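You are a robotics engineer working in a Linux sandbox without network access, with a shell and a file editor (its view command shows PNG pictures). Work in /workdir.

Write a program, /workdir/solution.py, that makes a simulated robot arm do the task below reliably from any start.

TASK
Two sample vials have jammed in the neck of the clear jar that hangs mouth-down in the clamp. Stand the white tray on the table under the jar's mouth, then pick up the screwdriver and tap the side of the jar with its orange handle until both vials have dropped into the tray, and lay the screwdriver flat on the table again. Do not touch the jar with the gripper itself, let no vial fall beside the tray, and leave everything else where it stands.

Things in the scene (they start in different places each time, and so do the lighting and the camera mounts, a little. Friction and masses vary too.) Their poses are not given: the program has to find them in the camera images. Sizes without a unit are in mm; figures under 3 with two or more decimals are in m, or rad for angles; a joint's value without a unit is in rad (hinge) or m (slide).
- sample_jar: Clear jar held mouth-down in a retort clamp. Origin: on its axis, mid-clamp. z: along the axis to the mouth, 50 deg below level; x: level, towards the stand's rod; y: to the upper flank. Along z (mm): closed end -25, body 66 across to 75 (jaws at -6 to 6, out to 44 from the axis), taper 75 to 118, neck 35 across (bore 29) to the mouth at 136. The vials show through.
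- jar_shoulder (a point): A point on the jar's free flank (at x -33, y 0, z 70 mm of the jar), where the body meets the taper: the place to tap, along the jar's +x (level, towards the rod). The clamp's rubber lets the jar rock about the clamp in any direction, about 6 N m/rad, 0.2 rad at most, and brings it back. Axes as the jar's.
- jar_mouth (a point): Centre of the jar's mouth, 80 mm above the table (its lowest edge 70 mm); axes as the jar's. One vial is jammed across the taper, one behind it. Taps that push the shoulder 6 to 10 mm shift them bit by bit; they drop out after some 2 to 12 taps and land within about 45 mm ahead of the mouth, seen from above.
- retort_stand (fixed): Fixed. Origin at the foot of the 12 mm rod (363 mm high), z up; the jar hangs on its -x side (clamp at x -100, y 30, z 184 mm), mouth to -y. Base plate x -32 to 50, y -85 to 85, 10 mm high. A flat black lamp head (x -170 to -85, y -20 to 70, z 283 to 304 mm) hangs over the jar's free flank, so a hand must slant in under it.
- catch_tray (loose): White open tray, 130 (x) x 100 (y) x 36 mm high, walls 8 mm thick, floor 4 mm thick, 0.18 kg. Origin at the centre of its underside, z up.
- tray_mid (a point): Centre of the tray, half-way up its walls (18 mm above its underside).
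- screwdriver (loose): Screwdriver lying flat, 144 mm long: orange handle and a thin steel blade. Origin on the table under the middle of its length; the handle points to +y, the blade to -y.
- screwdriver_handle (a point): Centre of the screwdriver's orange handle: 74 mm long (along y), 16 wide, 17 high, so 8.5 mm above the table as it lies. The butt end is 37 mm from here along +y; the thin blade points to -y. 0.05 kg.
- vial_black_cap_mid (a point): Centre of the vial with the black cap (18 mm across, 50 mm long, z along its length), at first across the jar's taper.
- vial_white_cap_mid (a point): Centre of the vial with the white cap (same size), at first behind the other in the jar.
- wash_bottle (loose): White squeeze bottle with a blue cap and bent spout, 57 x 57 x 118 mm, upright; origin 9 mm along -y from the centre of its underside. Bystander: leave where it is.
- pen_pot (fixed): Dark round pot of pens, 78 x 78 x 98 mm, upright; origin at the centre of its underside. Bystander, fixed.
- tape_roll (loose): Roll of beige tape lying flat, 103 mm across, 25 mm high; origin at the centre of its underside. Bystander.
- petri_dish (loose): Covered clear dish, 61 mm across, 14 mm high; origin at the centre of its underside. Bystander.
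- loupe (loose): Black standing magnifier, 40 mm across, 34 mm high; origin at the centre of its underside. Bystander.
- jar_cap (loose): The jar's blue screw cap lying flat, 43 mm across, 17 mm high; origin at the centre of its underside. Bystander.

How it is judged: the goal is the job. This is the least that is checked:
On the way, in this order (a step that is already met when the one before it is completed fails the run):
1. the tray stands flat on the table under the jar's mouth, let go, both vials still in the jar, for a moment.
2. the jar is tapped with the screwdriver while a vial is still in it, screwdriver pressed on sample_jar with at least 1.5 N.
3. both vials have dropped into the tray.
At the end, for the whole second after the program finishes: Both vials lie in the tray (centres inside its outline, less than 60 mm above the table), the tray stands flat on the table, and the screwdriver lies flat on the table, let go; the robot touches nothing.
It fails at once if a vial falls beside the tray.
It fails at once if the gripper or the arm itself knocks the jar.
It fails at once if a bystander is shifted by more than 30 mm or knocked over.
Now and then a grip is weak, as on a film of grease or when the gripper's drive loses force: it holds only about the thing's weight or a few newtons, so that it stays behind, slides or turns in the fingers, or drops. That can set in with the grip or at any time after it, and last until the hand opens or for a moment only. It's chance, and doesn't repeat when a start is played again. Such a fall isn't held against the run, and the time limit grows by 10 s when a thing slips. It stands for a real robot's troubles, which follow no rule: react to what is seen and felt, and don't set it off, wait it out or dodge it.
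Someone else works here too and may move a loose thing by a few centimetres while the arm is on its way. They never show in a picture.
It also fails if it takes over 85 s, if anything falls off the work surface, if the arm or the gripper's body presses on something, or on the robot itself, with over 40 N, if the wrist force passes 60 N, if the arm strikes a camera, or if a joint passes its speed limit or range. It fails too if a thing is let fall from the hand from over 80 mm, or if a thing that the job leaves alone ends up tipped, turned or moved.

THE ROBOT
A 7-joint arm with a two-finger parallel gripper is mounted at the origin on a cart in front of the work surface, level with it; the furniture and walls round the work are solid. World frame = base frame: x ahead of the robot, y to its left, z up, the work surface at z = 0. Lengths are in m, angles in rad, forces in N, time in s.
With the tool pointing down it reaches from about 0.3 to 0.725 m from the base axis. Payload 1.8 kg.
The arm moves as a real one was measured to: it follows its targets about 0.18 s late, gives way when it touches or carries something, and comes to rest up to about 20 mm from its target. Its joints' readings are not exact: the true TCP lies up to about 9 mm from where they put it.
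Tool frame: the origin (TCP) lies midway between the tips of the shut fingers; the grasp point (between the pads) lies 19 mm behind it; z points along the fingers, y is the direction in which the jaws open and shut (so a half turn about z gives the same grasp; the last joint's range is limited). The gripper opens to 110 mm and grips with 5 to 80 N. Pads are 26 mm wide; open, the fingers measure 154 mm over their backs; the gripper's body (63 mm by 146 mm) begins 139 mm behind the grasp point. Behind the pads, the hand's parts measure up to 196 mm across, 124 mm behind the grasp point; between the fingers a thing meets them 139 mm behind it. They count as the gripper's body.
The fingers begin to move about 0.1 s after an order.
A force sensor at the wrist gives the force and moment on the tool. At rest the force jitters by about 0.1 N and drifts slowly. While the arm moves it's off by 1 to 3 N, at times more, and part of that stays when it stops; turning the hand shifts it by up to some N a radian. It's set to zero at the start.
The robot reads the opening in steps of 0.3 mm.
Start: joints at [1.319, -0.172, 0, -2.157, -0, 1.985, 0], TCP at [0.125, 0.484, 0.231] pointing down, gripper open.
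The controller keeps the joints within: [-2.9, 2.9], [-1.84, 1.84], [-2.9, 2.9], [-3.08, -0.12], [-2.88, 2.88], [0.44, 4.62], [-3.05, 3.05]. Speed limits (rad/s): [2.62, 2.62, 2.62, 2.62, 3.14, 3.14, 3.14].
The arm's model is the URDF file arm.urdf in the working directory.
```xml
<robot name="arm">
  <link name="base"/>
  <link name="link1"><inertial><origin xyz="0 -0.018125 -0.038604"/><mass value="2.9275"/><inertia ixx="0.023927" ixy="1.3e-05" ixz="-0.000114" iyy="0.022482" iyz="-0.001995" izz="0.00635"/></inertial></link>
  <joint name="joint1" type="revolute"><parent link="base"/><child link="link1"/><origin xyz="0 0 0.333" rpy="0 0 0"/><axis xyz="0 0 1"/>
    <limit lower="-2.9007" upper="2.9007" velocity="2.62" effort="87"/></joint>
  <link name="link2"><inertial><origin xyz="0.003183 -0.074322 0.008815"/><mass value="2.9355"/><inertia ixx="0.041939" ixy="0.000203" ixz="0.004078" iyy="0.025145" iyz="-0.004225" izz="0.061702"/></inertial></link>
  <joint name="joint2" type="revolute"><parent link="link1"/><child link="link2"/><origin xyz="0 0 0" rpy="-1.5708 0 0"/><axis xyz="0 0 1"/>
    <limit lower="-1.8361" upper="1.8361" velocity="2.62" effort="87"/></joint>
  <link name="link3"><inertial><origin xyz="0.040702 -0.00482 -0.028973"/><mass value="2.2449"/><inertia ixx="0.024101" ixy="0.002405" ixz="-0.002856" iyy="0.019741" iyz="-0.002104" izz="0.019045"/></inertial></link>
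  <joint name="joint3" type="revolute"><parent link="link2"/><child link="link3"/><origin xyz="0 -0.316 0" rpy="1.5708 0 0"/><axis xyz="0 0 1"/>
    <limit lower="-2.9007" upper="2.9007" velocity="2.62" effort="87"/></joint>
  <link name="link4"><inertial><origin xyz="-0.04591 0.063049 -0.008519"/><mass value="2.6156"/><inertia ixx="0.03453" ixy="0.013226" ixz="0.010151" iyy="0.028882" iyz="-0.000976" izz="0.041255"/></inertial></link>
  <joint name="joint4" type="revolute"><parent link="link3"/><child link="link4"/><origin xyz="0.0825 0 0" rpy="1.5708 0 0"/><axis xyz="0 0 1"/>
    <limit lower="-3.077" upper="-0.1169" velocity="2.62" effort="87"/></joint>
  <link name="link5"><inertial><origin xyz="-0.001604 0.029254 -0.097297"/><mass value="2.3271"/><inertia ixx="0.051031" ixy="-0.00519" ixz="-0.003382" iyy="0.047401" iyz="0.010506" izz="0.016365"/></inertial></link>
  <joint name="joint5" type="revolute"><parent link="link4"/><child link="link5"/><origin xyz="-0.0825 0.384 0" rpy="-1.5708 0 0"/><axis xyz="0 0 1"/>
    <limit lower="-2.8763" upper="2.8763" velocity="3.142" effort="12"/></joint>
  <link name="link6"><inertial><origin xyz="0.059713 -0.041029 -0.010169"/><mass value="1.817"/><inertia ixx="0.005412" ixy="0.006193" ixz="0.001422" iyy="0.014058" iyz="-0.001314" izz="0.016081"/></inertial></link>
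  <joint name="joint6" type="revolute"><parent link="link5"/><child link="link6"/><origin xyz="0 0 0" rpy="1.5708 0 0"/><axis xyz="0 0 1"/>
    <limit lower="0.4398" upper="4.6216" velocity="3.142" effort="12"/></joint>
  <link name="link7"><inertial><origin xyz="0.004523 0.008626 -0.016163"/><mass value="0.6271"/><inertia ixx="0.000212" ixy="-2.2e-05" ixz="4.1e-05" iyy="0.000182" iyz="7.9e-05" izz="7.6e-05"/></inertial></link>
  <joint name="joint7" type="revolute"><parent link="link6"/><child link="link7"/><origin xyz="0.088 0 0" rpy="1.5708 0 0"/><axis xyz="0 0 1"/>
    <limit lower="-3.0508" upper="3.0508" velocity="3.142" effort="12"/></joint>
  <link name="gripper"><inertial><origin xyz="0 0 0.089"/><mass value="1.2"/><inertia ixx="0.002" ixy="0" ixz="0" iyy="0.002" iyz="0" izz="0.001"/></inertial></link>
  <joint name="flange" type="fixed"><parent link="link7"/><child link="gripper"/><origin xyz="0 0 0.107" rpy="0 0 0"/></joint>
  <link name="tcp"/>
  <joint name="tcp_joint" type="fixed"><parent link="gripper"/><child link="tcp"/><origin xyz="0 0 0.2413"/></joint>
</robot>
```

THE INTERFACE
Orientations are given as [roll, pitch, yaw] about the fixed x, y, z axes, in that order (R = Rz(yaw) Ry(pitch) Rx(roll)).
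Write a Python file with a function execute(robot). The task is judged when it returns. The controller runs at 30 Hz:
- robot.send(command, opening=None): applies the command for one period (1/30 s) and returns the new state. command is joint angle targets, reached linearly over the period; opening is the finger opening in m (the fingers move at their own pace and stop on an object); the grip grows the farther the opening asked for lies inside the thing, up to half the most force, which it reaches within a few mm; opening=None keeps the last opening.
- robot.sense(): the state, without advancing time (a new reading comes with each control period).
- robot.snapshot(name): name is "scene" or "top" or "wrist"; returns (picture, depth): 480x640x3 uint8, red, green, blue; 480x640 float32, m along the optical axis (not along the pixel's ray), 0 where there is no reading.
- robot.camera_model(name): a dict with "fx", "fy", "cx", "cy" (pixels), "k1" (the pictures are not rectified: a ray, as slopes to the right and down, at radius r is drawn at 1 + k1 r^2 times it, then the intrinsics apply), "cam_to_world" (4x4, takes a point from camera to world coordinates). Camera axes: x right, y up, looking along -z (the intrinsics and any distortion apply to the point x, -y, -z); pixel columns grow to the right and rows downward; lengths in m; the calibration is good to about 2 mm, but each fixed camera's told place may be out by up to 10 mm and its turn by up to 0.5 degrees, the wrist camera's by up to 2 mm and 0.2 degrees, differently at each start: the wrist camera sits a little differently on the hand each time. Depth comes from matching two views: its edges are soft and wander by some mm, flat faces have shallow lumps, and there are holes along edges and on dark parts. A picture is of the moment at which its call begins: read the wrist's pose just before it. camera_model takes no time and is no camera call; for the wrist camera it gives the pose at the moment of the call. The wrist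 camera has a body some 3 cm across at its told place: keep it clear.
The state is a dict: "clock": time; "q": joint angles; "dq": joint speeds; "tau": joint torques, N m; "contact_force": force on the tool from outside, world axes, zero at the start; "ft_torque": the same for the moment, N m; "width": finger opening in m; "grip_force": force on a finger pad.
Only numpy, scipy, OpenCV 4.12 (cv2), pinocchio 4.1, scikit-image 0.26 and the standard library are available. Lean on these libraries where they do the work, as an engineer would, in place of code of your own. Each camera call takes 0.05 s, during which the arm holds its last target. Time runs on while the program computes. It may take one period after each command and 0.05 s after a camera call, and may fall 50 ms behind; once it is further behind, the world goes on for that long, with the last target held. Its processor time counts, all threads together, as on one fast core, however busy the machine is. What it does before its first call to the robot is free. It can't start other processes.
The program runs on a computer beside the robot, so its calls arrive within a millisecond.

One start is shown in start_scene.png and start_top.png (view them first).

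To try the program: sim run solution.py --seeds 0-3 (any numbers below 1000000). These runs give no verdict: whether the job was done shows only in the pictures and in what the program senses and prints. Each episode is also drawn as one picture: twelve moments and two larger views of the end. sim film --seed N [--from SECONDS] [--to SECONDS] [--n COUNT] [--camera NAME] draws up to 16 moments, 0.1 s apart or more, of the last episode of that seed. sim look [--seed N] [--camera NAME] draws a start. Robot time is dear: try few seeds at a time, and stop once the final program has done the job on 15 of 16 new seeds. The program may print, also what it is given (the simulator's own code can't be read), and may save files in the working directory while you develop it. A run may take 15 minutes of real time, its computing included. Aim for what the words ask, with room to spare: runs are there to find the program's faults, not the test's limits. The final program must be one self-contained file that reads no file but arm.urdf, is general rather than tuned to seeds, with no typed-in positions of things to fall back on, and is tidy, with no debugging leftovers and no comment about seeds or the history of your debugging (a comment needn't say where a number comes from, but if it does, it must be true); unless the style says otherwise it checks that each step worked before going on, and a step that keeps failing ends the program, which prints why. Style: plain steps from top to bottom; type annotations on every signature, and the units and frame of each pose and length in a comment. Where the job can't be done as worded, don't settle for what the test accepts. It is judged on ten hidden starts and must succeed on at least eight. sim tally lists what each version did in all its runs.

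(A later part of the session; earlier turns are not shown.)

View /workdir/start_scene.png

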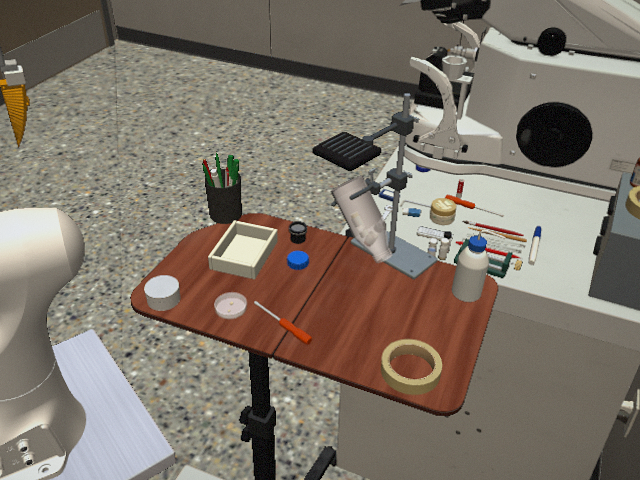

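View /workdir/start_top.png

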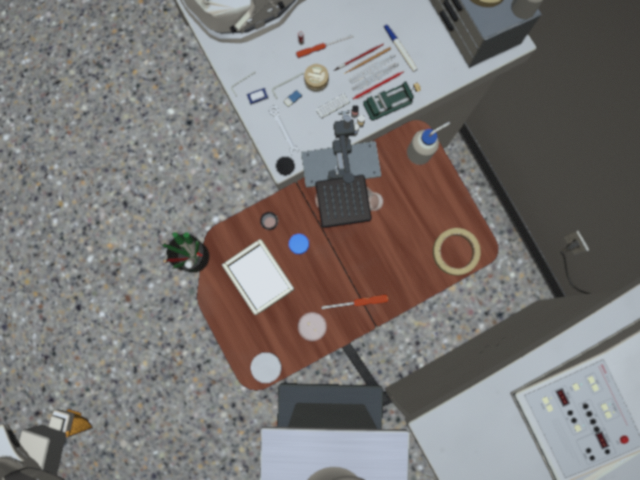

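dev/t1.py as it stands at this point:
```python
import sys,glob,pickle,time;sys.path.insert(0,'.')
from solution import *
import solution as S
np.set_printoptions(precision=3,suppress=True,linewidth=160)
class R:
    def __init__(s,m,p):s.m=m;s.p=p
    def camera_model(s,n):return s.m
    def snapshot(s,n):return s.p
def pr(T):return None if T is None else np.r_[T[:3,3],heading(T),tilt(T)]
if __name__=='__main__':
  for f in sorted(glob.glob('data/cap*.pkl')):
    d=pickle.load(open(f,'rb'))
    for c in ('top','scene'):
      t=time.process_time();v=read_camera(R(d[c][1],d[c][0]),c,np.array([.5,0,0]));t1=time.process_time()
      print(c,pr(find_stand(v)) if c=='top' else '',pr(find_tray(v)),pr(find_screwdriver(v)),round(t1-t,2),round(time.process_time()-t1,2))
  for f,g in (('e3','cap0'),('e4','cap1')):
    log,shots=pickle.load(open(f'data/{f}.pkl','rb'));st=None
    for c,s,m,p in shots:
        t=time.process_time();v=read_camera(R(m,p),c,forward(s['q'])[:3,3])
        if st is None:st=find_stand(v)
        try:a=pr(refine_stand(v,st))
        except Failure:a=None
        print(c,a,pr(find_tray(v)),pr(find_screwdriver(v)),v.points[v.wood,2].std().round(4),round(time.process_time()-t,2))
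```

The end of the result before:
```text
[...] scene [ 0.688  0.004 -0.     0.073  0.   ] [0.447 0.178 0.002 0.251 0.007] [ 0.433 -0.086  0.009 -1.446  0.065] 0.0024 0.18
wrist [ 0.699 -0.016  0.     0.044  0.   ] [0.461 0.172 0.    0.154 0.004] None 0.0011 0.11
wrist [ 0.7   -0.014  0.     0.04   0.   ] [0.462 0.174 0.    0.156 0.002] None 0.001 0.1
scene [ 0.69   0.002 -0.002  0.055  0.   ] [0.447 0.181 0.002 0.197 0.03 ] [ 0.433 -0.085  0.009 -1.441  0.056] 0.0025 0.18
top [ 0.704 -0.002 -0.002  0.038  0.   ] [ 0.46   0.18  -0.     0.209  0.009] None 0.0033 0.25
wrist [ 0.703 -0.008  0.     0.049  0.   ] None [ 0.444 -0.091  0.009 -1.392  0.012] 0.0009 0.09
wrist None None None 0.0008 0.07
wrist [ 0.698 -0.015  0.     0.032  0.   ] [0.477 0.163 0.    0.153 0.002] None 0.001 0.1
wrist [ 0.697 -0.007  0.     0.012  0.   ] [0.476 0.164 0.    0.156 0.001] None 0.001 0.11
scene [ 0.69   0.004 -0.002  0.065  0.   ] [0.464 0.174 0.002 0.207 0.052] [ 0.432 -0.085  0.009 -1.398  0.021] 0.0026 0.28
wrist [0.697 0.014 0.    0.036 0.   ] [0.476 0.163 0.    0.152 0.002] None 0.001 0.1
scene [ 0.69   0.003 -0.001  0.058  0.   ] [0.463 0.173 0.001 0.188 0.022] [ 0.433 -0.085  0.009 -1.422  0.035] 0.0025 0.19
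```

```bash
cd /workdir; cat > dev/wrap.txt <<'E'

_exec = execute
def execute(robot):
    import pickle, os, traceback, sys
    log=[];shots=[]
    class P:
        def send(s,c,o=None):
            st=robot.send(c,o);f=sys._getframe(1);a=f.f_locals['self']
            names=[];g=f
            while g is not None and g.f_code.co_name!='do_job': names.append(g.f_code.co_name);g=g.f_back
            log.append((c,o,st,a.planned[-1],a.level,names[::-1]));return st
        def sense(s):return robot.sense()
        def camera_model(s,n):s.m=robot.camera_model(n);return s.m
        def snapshot(s,n):
            st=robot.sense();p=robot.snapshot(n);shots.append((n,st,s.m,p));return p
    try:_exec(P())
    except Exception: print(traceback.format_exc())
    n=len(os.listdir('logs'));print('log',n,'clock',robot.sense()['clock'])
    pickle.dump((log,shots),open(f'logs/{n}.pkl','wb'))
E
mkdir -p logs; cat > dev/go.sh <<'E'
cd /workdir; cat solution.py dev/wrap.txt > dev/logged.py; sim run dev/logged.py --seeds $1
E
sh dev/go.sh 1
```

```text
seed 1: stopped at 71.83 s: the program stopped with an error, or used up its computing time (71.83 s, 0.27 s of it while the program computed)
  peaks (forces smoothed over 0.04 s; joint_speed as a share of its limit): {'wrist_N': 10.05, 'joint_speed': 0.64}
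  printed:
    Traceback (most recent call last):
      File "/workdir/dev/logged.py", line 902, in execute
        pickle.dump((log,shots),open(f'logs/{n}.pkl','wb'))
        ~~~~~~~~~~~^^^^^^^^^^^^^^^^^^^^^^^^^^^^^^^^^^^^^^^^
    OSError: [Errno 27] File too large
    DBG vials 0.45
    DBG t=31.6 depth 7.0 peak 9.2 held [ 9.8 -0.7  2.3] [0.92 0.   0.39]
    DBG vials 0.14
    DBG t=33.0 depth 7.4 peak 10.0 held [10.9 -0.7  2.4] [0.91 0.   0.41]
    DBG vials 0.36
    DBG t=34.4 depth 7.3 peak 10.4 held [ 9.6 -0.6  2.5] [0.92 0.   0.38]
    DBG vials 0.47
    DBG t=35.7 depth 6.9 peak 9.4 held [ 9.3 -0.7  3.2] [0.94 0.   0.34]
    DBG vials 0.43
    DBG t=37.1 depth 7.1 peak 10.0 held [11.  -0.6  2.3] [0.91 0.   0.41]
    DBG vials 0.44
    DBG t=38.5 depth 7.0 peak 9.9 held [ 9.6 -0.5  3.3] [0.94 0.   0.35]
    DBG vials 0.43
    DBG t=39.9 depth 7.0 peak 10.0 held [ 9.5 -0.6  2.5] [0.93 0.   0.37]
    DBG vials 0.34
    DBG t=41.3 depth 6.8 peak 9.9 held [10.3 -0.6  2.7] [0.92 0.   0.39]
    DBG vials 0.24
    DBG t=42.6 depth 6.7 peak 9.4 held [10.  -0.7  2.6] [0.92 0.   0.39]
    DBG vials 0.26
    DBG t=44.0 depth 7.0 peak 9.9 held [ 9.7 -0.5  3.5] [0.94 0.   0.35]
    DBG vials 0.24
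    DBG t=45.4 depth 7.0 peak 10.1 held [ 9.3 -0.5  2.9] [0.93 0.   0.36]
    DBG vials 0.26
    DBG t=46.8 depth 6.8 peak 9.8 held [ 9.1 -0.5  2.9] [0.94 0.   0.35]
    DBG vials 0.22
    DBG t=48.2 depth 6.7 peak 9.7 held [11.2 -0.6  2.5] [0.91 0.   0.41]
    DBG vials 0.22
    DBG t=49.6 depth 6.8 peak 10.6 held [11.3 -0.7  2.7] [0.91 0.   0.41]
    DBG vials 0.18
    DBG t=51.0 depth 6.3 peak 9.2 held [ 9.5 -0.5  3. ] [0.93 0.   0.37]
    DBG vials 0.20
    DBG t=52.3 depth 6.7 peak 9.5 held [ 9.5 -0.6  2.8] [0.93 0.   0.37]
    DBG vials 0.25
    DBG t=53.7 depth 6.9 peak 9.8 held [11.2 -0.6  3.6] [0.93 0.   0.37]
    DBG vials 0.23
    DBG t=55.1 depth 6.9 peak 10.1 held [ 9.6 -0.6  3.3] [0.94 0.   0.35]
    DBG vials 0.17
    DBG t=56.5 depth 6.7 peak 9.8 held [ 9.5 -0.6  3. ] [0.93 0.   0.37]
    DBG vials 0.21
    DBG t=57.9 depth 6.7 peak 9.9 held [ 9.7 -0.7  2.4] [0.92 0.   0.38]
    DBG vials 0.20
    DBG t=59.2 depth 6.7 peak 9.3 held [ 9.9 -0.5  2.8] [0.93 0.   0.37]
    DBG vials 0.17
    DBG t=60.6 depth 7.0 peak 10.6 held [ 9.5 -0.5  3. ] [0.93 0.   0.36]
    DBG vials 0.23
    DBG t=62.0 depth 6.5 peak 9.6 held [ 9.6 -0.6  1.8] [0.92 0.   0.39]
    DBG vials 0.14
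    DBG t=63.4 depth 6.6 peak 9.6 held [10.  -0.6  3. ] [0.93 0.   0.37]
    DBG vials 0.19
    DBG t=64.8 depth 6.7 peak 10.4 held [10.3 -0.5  3.4] [0.93 0.   0.37]
    DBG vials 0.18
    DBG t=66.2 depth 6.3 peak 9.5 held [ 9.5 -0.5  2.8] [0.93 0.   0.36]
    DBG vials 0.19
    DBG t=67.5 depth 6.5 peak 9.7 held [ 9.5 -0.5  3.5] [0.94 0.   0.35]
    DBG vials 0.19
    DBG t=68.9 depth 6.5 peak 9.5 held [10.  -0.6  4.1] [0.94 0.   0.34]
    DBG vials 0.20
    DBG t=70.3 depth 6.7 peak 9.6 held [ 9.5 -0.6  2.2] [0.92 0.   0.38]
    DBG vials 0.24
    DBG t=71.7 depth 6.8 peak 10.0 held [ 9.2 -0.5  3. ] [0.94 0.   0.35]
    Stopped: the vials have not both dropped after 30 taps.
    log 0 clock 71.8333
seed 1 drawn, picture: /workdir/pics/film_18_1.png
1 run
```

View /workdir/pics/film_18_1.png

```bash
cd /workdir; ls -la logs; wc -l solution.py; sim film --seed 1 --from 30 --to 46 --n 12 --camera wrist
```

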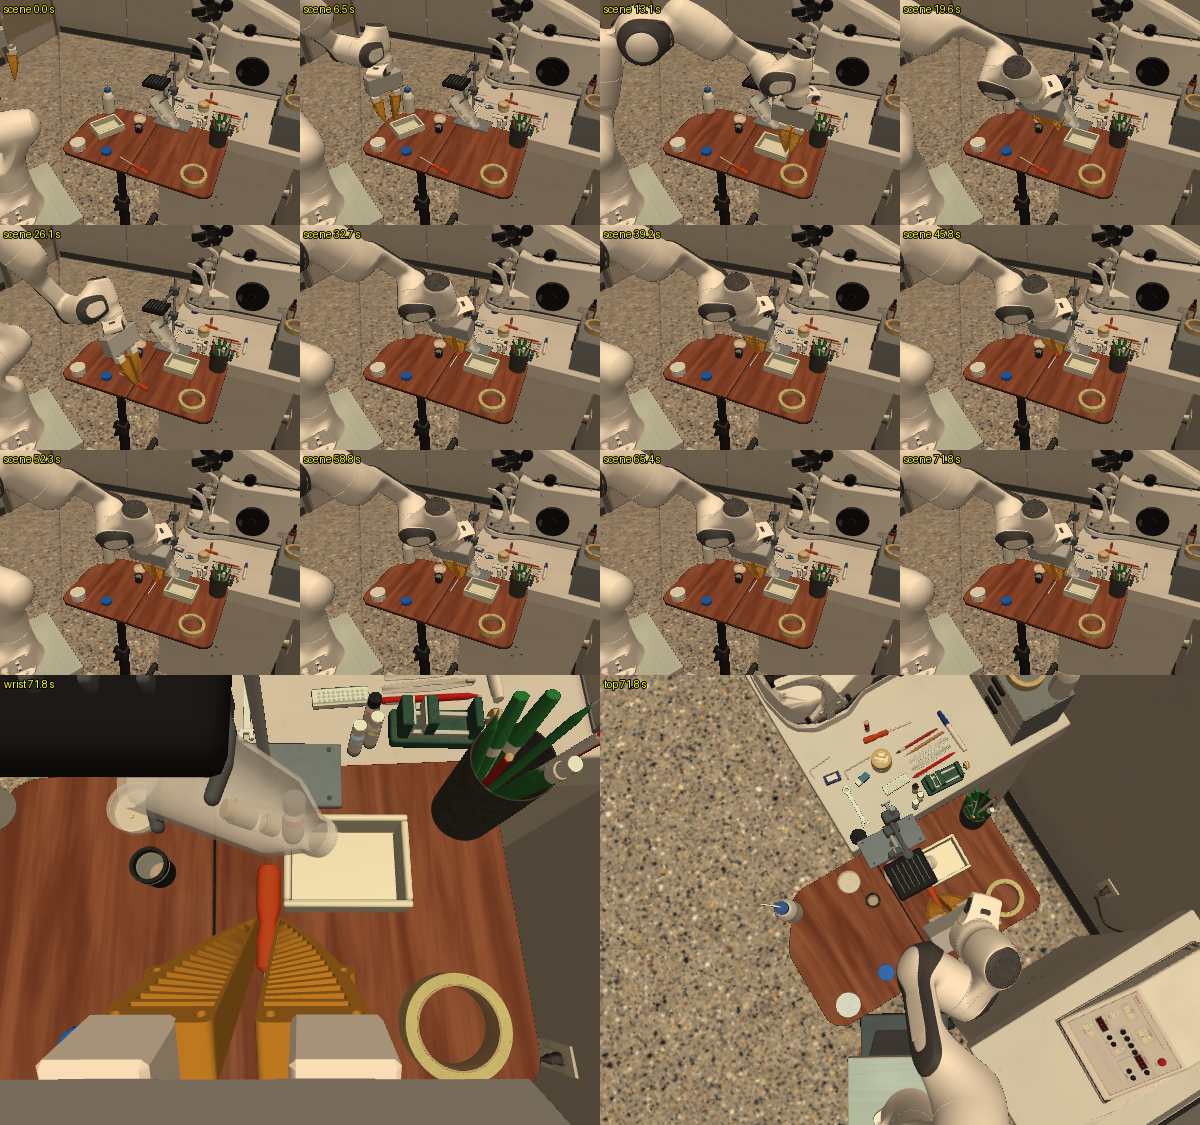

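```text
total 65544
drwxr-xr-x 2 agent agent     4096 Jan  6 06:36 .
drwxr-xr-x 6 agent agent     4096 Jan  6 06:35 ..
-rw-r--r-- 1 agent agent 67108864 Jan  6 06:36 0.pkl
883 solution.py
picture: /workdir/pics/part_0_1.png
```

View /workdir/pics/part_0_1.png

```bash
cd /workdir; cat > dev/rec.py <<'E'
import pickle
u=pickle._Unpickler(open('logs/0.pkl','rb'))
try:u.load()
except Exception as e:print(repr(e))
log=[v for v in u.memo.values() if isinstance(v,list) and len(v)>1500][0]
shots=[v for v in u.memo.values() if isinstance(v,tuple) and len(v)==4 and isinstance(v[0],str) and v[0] in('wrist','top')]
print(len(log),len(shots));pickle.dump((log,shots[:20]),open('logs/0.pkl','wb'))
E
python dev/rec.py; cat > dev/tr.py <<'E'
from t1 import *
np.set_printoptions(precision=1,suppress=True,linewidth=200)
log,shots=pickle.load(open(f'logs/{sys.argv[1]}.pkl','rb'))
if len(sys.argv)>2:
  for c,o,st,r,L,n in log:
    if float(sys.argv[2])<st['clock']<float(sys.argv[3]):
        A=L@forward(st['q']);B=L@forward(r)
        print(f"{st['clock']:.2f}",n[-3:-1],A[:3,3]*1e3,(A-B)[:3,3]*1e3,pin.log3(A[:3,:3]@B[:3,:3].T)*1e3,st['contact_force'],round(st['width']*1e3,1),round(st['grip_force'],1))
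else:
  for i,(c,o,st,r,L,n) in enumerate(log):
    if i+1==len(log) or [x for x in log[i+1][5] if x!='wait']!=[x for x in n if x!='wait']:
        A=L@forward(st['q']);B=L@forward(r)
        print(f"{st['clock']:.2f}",'/'.join(n[:-1]),A[:3,3]*1e3,(A-B)[:3,3]*1e3,st['contact_force'],round(st['width']*1e3,1))
E
python dev/tr.py 0 | head -50;python dev/tr.py 0 31.7 33.2;  sim film --seed 1 --from 31.9 --to 33 --n 12 --camera wrist
```

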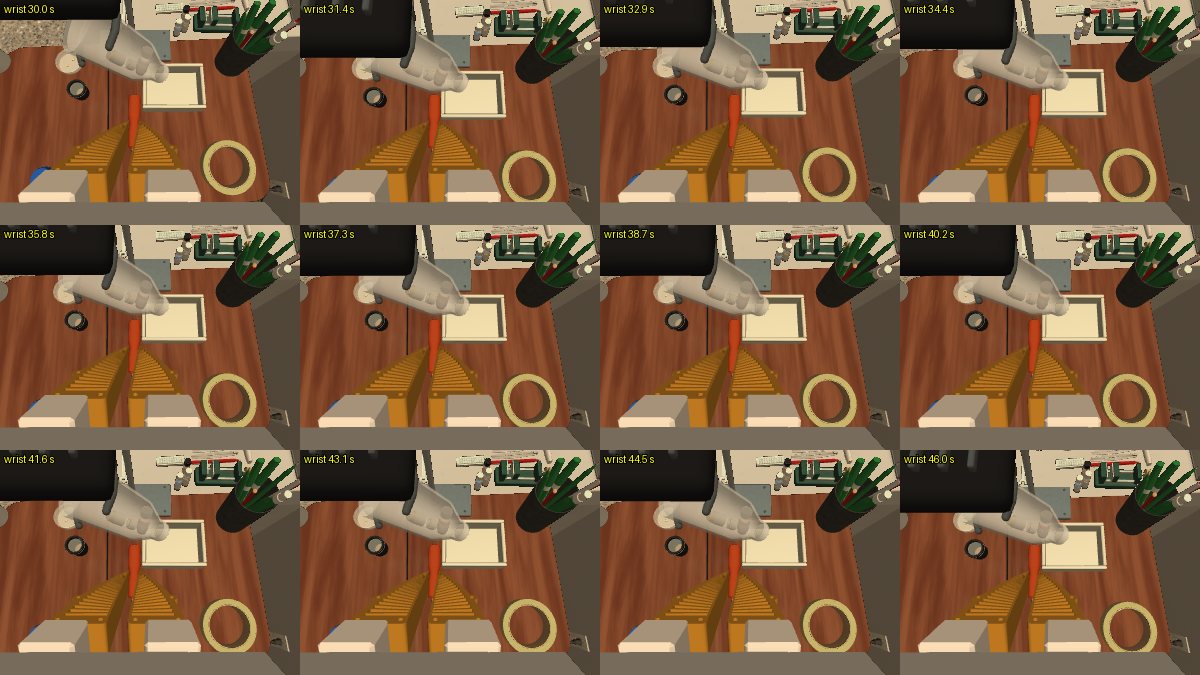

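```text
EOFError()
2084 30
2.78 look_at_jar/travel/follow [503.8 -85.  161.7] [-1.4  3.9 -1.1] [-1.6 -0.6 -0.7] 110.4
2.92 look_at_jar/settle/wait [503.9 -85.2 161.8] [-1.4  3.7 -1. ] [-1.8 -0.2 -0.8] 110.4
6.53 place_tray/carry_tray/reach_for/travel/follow [379.8 198.2  76.5] [ 1.  -1.5 -0.2] [-2.4  2.9 -0.1] 39.9
6.67 place_tray/carry_tray/reach_for/settle/wait [379.8 198.3  76.5] [ 0.9 -1.5 -0.2] [-2.4  2.7  0.3] 39.9
7.05 place_tray/carry_tray/reach_for/travel/follow [394.  188.5  77.8] [-0.1 -0.5  1.5] [-0.8  1.1 -0.2] 39.9
7.35 place_tray/carry_tray/reach_for/settle [394.  189.4  77.2] [-0.1  0.4  0.8] [-2.8  2.8  0. ] 39.9
8.33 place_tray/carry_tray/reach_for/lower/move/follow [394.6 189.9  10.9] [ 0.4  1.  -0.3] [-2.2  2.6 -0.6] 39.9
8.47 place_tray/carry_tray/reach_for/lower/settle/wait [395.  189.9  11.4] [0.8 1.  0.2] [-2.3  2.8  0.2] 39.9
8.83 place_tray/carry_tray/set_fingers/wait [394.  189.4  10.8] [-0.2  0.5 -0.4] [-2.5  2.4  0.8] 5.9
9.50 place_tray/carry_tray/move/follow [394.  188.7  63.9] [-0.2 -0.2  0.7] [-2.4  2.9 -0.2] 5.9
9.80 place_tray/carry_tray/in_hand/settle [392.4 188.3  62.2] [-1.8 -0.6 -1. ] [-2.7  2.8 -1.4] 5.9
13.15 place_tray/carry_tray/travel/follow [ 594.4 -203.3   61.5] [-0.5  0.8 -0.9] [-1.8 -0.3 -1.4] 5.9
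13.48 place_tray/carry_tray/move/follow [ 594.2 -203.6   34.9] [-0.7  0.5  2.4] [-2.  -0.7 -4.2] 5.9
13.65 place_tray/carry_tray/in_hand/settle [ 596.3 -203.5   32.3] [ 1.3  0.6 -0.1] [-1.4 -0.3 -1.1] 5.9
14.77 place_tray/carry_tray/move/follow [ 685.8 -151.    20.9] [-0.  -1.9 -1.8] [-0.8 -0.4 -1.8] 5.9
14.90 place_tray/carry_tray/settle/wait [ 686.  -150.9   21.3] [ 0.3 -1.8 -1.3] [-1.7 -0.2 -1.9] 5.9
15.43 place_tray/carry_tray/lower/move/follow [ 685.5 -149.4   11.7] [-0.3 -0.2  2. ] [-1.5 -0.4 -0.2] 5.9
15.80 place_tray/carry_tray/lower/settle [ 685.6 -149.4   11.6] [-0.2 -0.3  2. ] [-1.5 -0.4 -0.1] 5.9
16.27 place_tray/carry_tray/let_go/set_fingers/wait [ 685.9 -148.9   11. ] [0.1 0.3 1.3] [-1.8 -0.4  0.1] 39.9
16.73 place_tray/carry_tray/let_go/move/follow [ 687.8 -148.6   73.8] [ 2.   0.5 -1.2] [-1.1  0.3  3.6] 39.9
19.57 place_tray/look_at_jar/travel/follow [508.4 -96.8 165.9] [0.  0.2 0.3] [-1.9 -0.7 -0.8] 39.9
19.70 place_tray/look_at_jar/settle/wait [508.3 -97.  165.9] [-0.   0.   0.3] [-2.  -0.8 -0.8] 39.9
22.63 pick_screwdriver/reach_for/travel/follow [411.5 -87.8  72.2] [ 0.7 -0.7  0.9] [-2.9  2.7 -0.3] 50.1
22.77 pick_screwdriver/reach_for/settle/wait [411.5 -87.8  72.2] [ 0.7 -0.7  0.9] [-2.8  2.8 -0.2] 50.1
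23.18 pick_screwdriver/reach_for/travel/follow [423.  -99.4  73.1] [-0.7 -1.3  1.8] [-1.8  1.9 -0.4] 50.1
23.35 pick_screwdriver/reach_for/settle [424.  -99.   71.3] [ 0.3 -0.9 -0. ] [-3.1  2.6 -0.8] 50.1
24.43 pick_screwdriver/reach_for/lower/move/follow [424.5 -97.9   6.6] [ 0.3 -0.6  0.2] [-2.8  2.7 -1. ] 50.1
24.57 pick_screwdriver/reach_for/lower/settle/wait [424.7 -97.6   6.6] [ 0.4 -0.2  0.3] [-3.1  2.6 -0.6] 50.1
24.93 pick_screwdriver/set_fingers/wait [424.7 -97.4   6.6] [ 0.4 -0.1  0.3] [-2.7  3.2 -0.4] 14.4
25.83 pick_screwdriver/move/follow [423.9 -96.8  55.5] [-0.3  0.6 -0.8] [-2.8  2.7 -0.4] 14.4
25.97 pick_screwdriver/settle/wait [423.9 -96.8  55.6] [-0.3  0.5 -0.7] [-2.6  2.9 -0.8] 14.4
26.48 tap_out_vials/move/follow [424.1 -97.1  75.6] [-0.5  0.3 -0.9] [-2.6  2.8  0.1] 14.4
29.48 tap_out_vials/travel/follow [523.3 -83.6 126.6] [-0.6  0.1 -0.8] [-2.  -0.5 -0.9] 14.4
29.62 tap_out_vials/settle/wait [523.3 -83.8 126.5] [-0.7 -0.1 -0.8] [-2.  -0.5 -1. ] 14.4
30.18 tap_out_vials/move/follow [548.3 -71.3 129.1] [0.7 0.7 1.7] [-0.6  0.5 -1. ] 14.4
30.52 tap_out_vials/settle [547.7 -71.8 125.5] [ 0.1  0.2 -2. ] [-1.6 -0.5 -1.1] 14.4
31.58 tap_out_vials/tap [546.2 -73.4 126.7] [-1.4 -1.4 -0.8] [-1.6 -0.8 -0.6] 14.4
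31.90 tap_out_vials/settle/wait [546.6 -72.  126.9] [-1.  -0.  -0.6] [-2.1 -0.7 -1.3] 14.4
32.97 tap_out_vials/tap [546.4 -73.2 127. ] [-1.3 -1.2 -0.5] [-1.9 -0.8 -0.1] 14.4
33.28 tap_out_vials/settle/wait [546.9 -71.8 127.3] [-0.7  0.2 -0.3] [-1.8 -0.7 -1.1] 14.4
34.35 tap_out_vials/tap [546.6 -73.  127.2] [-1.  -1.  -0.4] [-1.6 -1.1 -0.6] 14.4
34.67 tap_out_vials/settle/wait [547.1 -71.7 127.4] [-0.5  0.2 -0.2] [-2.1 -0.6 -1. ] 14.4
35.73 tap_out_vials/tap [546.8 -72.9 127.2] [-0.9 -0.9 -0.4] [-1.7 -0.7 -0.5] 14.4
36.05 tap_out_vials/settle/wait [547.2 -71.7 127.4] [-0.4  0.3 -0.2] [-1.9 -0.5 -0.9] 14.4
37.12 tap_out_vials/tap [546.8 -72.8 127.3] [-0.8 -0.8 -0.3] [-1.9 -0.6 -0.7] 14.4
37.43 tap_out_vials/settle/wait [547.3 -71.7 127.5] [-0.3  0.3 -0.1] [-1.9 -0.4 -1. ] 14.4
38.50 tap_out_vials/tap [546.9 -72.8 127.3] [-0.7 -0.8 -0.2] [-1.7 -0.7 -0.5] 14.4
38.82 tap_out_vials/settle/wait [547.3 -71.7 127.5] [-0.3  0.3 -0.1] [-1.8 -0.5 -0.7] 14.4
39.88 tap_out_vials/tap [547.  -72.8 127.4] [-0.6 -0.8 -0.2] [-2.  -0.8 -0.7] 14.4
40.20 tap_out_vials/settle/wait [547.3 -71.6 127.4] [-0.3  0.4 -0.1] [-1.9 -0.3 -1. ] 14.4
31.72 ['settle', 'wait'] [546.6 -72.1 126.8] [-1.1 -0.2 -0.7] [0.9 3.3 0.7] [-2.1 -0.4 -1.1] 14.4 40.0
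31.80 ['settle', 'wait'] [546.6 -72.  126.9] [-1.   0.  -0.7] [0.9 3.3 1. ] [-2.  -0.3 -1.2] 14.4 40.0
31.83 ['settle', 'wait'] [546.6 -71.9 126.9] [-1.   0.  -0.7] [0.9 3.3 1. ] [-2.1 -0.3 -1. ] 14.4 40.0
31.87 ['settle', 'wait'] [546.6 -72.  126.9] [-1.   0.  -0.6] [0.8 3.2 1.1] [-2.  -0.2 -0.9] 14.4 40.0
31.90 ['settle', 'wait'] [546.6 -72.  126.9] [-1.  -0.  -0.6] [0.9 3.2 0.9] [-2.1 -0.7 -1.3] 14.4 40.0
31.93 ['tap_out_vials', 'tap'] [546.6 -72.  126.9] [-1.1 -0.1 -0.6] [0.8 3.1 1. ] [-1.8 -0.3 -1.1] 14.4 40.0
31.97 ['tap_out_vials', 'tap'] [546.6 -72.  126.9] [-1.4 -0.2 -0.6] [0.8 3.1 0.9] [-2.  -0.4 -1.1] 14.4 40.0
32.00 ['tap_out_vials', 'tap'] [546.7 -72.  127. ] [-2.3 -0.7 -0.6] [0.7 3.  0.9] [-1.9 -0.4 -1. ] 14.4 40.0
32.03 ['tap_out_vials', 'tap'] [546.7 -72.  127. ] [-3.6 -1.3 -0.6] [0.7 3.  1. ] [-2.6 -0.7 -1.2] 14.4 40.0
32.07 ['tap_out_vials', 'tap'] [547.1 -71.8 127. ] [-5.1 -2.  -0.6] [1.  2.9 0.3] [-2.8 -0.9 -1.4] 14.4 40.0
32.10 ['tap_out_vials', 'tap'] [548.1 -71.3 127.2] [-6.3 -2.6 -0.4] [ 1.6  2.6 -1. ] [-3.1 -1.  -1.7] 14.4 40.0
32.13 ['tap_out_vials', 'tap'] [549.7 -70.5 127.5] [-6.9 -2.9 -0.1] [ 2.3  1.9 -2.3] [-2.9 -1.2 -1.3] 14.4 40.0
32.17 ['tap_out_vials', 'tap'] [552.  -69.4 127.9] [-6.8 -2.8  0.3] [ 2.8  0.7 -3.1] [-2.6 -0.9 -0.8] 14.4 40.0
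32.20 ['tap_out_vials', 'tap'] [554.6 -68.  128.3] [-6.  -2.3  0.7] [ 3.1 -0.7 -3.5] [-2.4 -0.9 -1.1] 14.4 40.0
32.23 ['tap_out_vials', 'tap'] [557.4 -66.6 128.7] [-4.5 -1.6  1.1] [ 3.1 -2.2 -3.6] [-3.6 -1.8 -1.6] 14.4 40.0
32.27 ['tap_out_vials', 'tap'] [560.  -65.5 128.7] [-2.8 -0.9  1.2] [ 2.2 -2.9 -3.5] [-6.1 -4.  -2.6] 14.4 40.0
32.30 ['tap_out_vials', 'tap'] [561.7 -65.4 128.1] [-1.5 -1.   0.5] [-0.1 -2.1 -3.8] [-7.5 -4.4 -1.9] 14.4 40.0
32.33 ['tap_out_vials', 'tap'] [562.9 -65.5 127.3] [-0.4 -1.1 -0.3] [-2.  -1.1 -3.9] [-8.6 -3.4 -0.2] 14.4 40.0
32.37 ['tap_out_vials', 'tap'] [563.8 -65.2 126.8] [ 0.5 -0.8 -0.7] [-3.  -0.7 -3.1] [-9.4 -3.6 -0.3] 14.4 40.0
32.40 ['tap_out_vials', 'tap'] [564.2 -64.9 126.7] [ 0.9 -0.6 -0.9] [-3.8 -0.6 -2.3] [-9.9 -4.2 -0.1] 14.4 40.0
32.43 ['tap_out_vials', 'tap'] [564.2 -64.9 126.6] [ 0.9 -0.5 -0.9] [-3.9 -0.5 -2.2] [-11.4  -3.9   0.2] 14.4 40.0
32.47 ['tap_out_vials', 'tap'] [564.2 -64.9 126.7] [ 1.  -0.5 -0.9] [-3.7 -0.5 -2.2] [-10.9  -4.8   0.3] 14.4 40.0
32.50 ['tap_out_vials', 'tap'] [564.2 -64.8 126.8] [ 1.4 -0.3 -0.8] [-3.6 -0.7 -2.2] [-11.   -5.1  -0.3] 14.4 40.0
32.53 ['tap_out_vials', 'tap'] [564.2 -64.9 126.9] [ 2.3  0.1 -0.7] [-3.5 -0.8 -2.3] [-11.1  -5.   -0.5] 14.4 40.0
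32.57 ['tap_out_vials', 'tap'] [564.1 -65.  126.9] [ 3.5  0.7 -0.7] [-3.1 -0.7 -2.6] [-10.3  -4.4  -0.2] 14.4 40.0
32.60 ['tap_out_vials', 'tap'] [563.7 -65.4 126.9] [ 5.   1.2 -0.7] [-3.1 -0.6 -2.6] [-9.2 -3.3  0.3] 14.4 40.0
32.63 ['tap_out_vials', 'tap'] [562.8 -65.7 127. ] [ 6.2  1.9 -0.6] [-3.  -0.7 -1.7] [-7.8 -1.6  1.4] 14.4 40.0
32.67 ['tap_out_vials', 'tap'] [561.3 -66.3 127.2] [ 6.9  2.5 -0.4] [-2.9 -0.9 -0.2] [-5.6 -0.9  0.9] 14.4 40.0
32.70 ['tap_out_vials', 'tap'] [559.1 -67.2 127.1] [ 6.9  2.6 -0.4] [-3.  -0.3  1. ] [-3.5 -0.3  0.5] 14.4 40.0
32.73 ['tap_out_vials', 'tap'] [556.4 -68.5 126.9] [ 6.   2.1 -0.6] [-2.9  0.9  1.1] [-1.8 -0.6 -0.9] 14.4 40.0
32.77 ['tap_out_vials', 'tap'] [553.6 -70.  126.7] [ 4.7  1.4 -0.9] [-2.7  2.2  0.7] [-2.5 -0.3 -0.8] 14.4 40.0
32.80 ['tap_out_vials', 'tap'] [551.  -71.4 126.5] [ 3.   0.3 -1. ] [-2.2  3.3 -0. ] [-2.4 -0.4 -0.9] 14.4 40.0
32.83 ['tap_out_vials', 'tap'] [548.8 -72.5 126.4] [ 1.2 -0.5 -1.2] [-1.5  4.2 -0.6] [-2.8 -1.1 -1.1] 14.4 40.0
32.87 ['tap_out_vials', 'tap'] [547.3 -73.2 126.4] [-0.3 -1.2 -1.1] [-0.6  4.5 -1.2] [-2.6 -1.  -0.9] 14.4 40.0
32.90 ['tap_out_vials', 'tap'] [546.4 -73.5 126.5] [-1.2 -1.5 -1. ] [ 0.4  4.3 -1.5] [-2.7 -0.9 -1.1] 14.4 40.0
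32.93 ['tap_out_vials', 'tap'] [546.2 -73.4 126.8] [-1.4 -1.4 -0.7] [ 1.3  3.7 -1.6] [-2.7 -1.  -0.9] 14.4 40.0
32.97 ['tap_out_vials', 'tap'] [546.4 -73.2 127. ] [-1.3 -1.2 -0.5] [ 1.4  3.2 -1.4] [-1.9 -0.8 -0.1] 14.4 40.0
33.00 ['settle', 'wait'] [546.6 -72.9 127.2] [-1.  -0.9 -0.4] [ 1.1  2.6 -0.8] [-2.  -0.6 -0.7] 14.4 40.0
33.03 ['settle', 'wait'] [546.7 -72.6 127.2] [-0.9 -0.6 -0.4] [ 1.   2.4 -0.2] [-1.8 -0.6 -0.9] 14.4 40.0
33.07 ['settle', 'wait'] [546.8 -72.2 127.2] [-0.8 -0.2 -0.3] [0.9 2.2 0.4] [-2.  -0.3 -0.8] 14.4 40.0
33.10 ['settle', 'wait'] [546.8 -72.  127.2] [-0.8  0.  -0.3] [0.9 2.2 0.9] [-2.  -0.3 -1. ] 14.4 40.0
33.18 ['settle', 'wait'] [546.9 -71.8 127.3] [-0.7  0.2 -0.3] [0.9 2.1 1.3] [-1.8 -0.8 -0.9] 14.4 40.0
picture: /workdir/pics/part_1_1.png
Exception ignored on flushing sys.stdout:
BrokenPipeError: [Errno 32] Broken pipe
```

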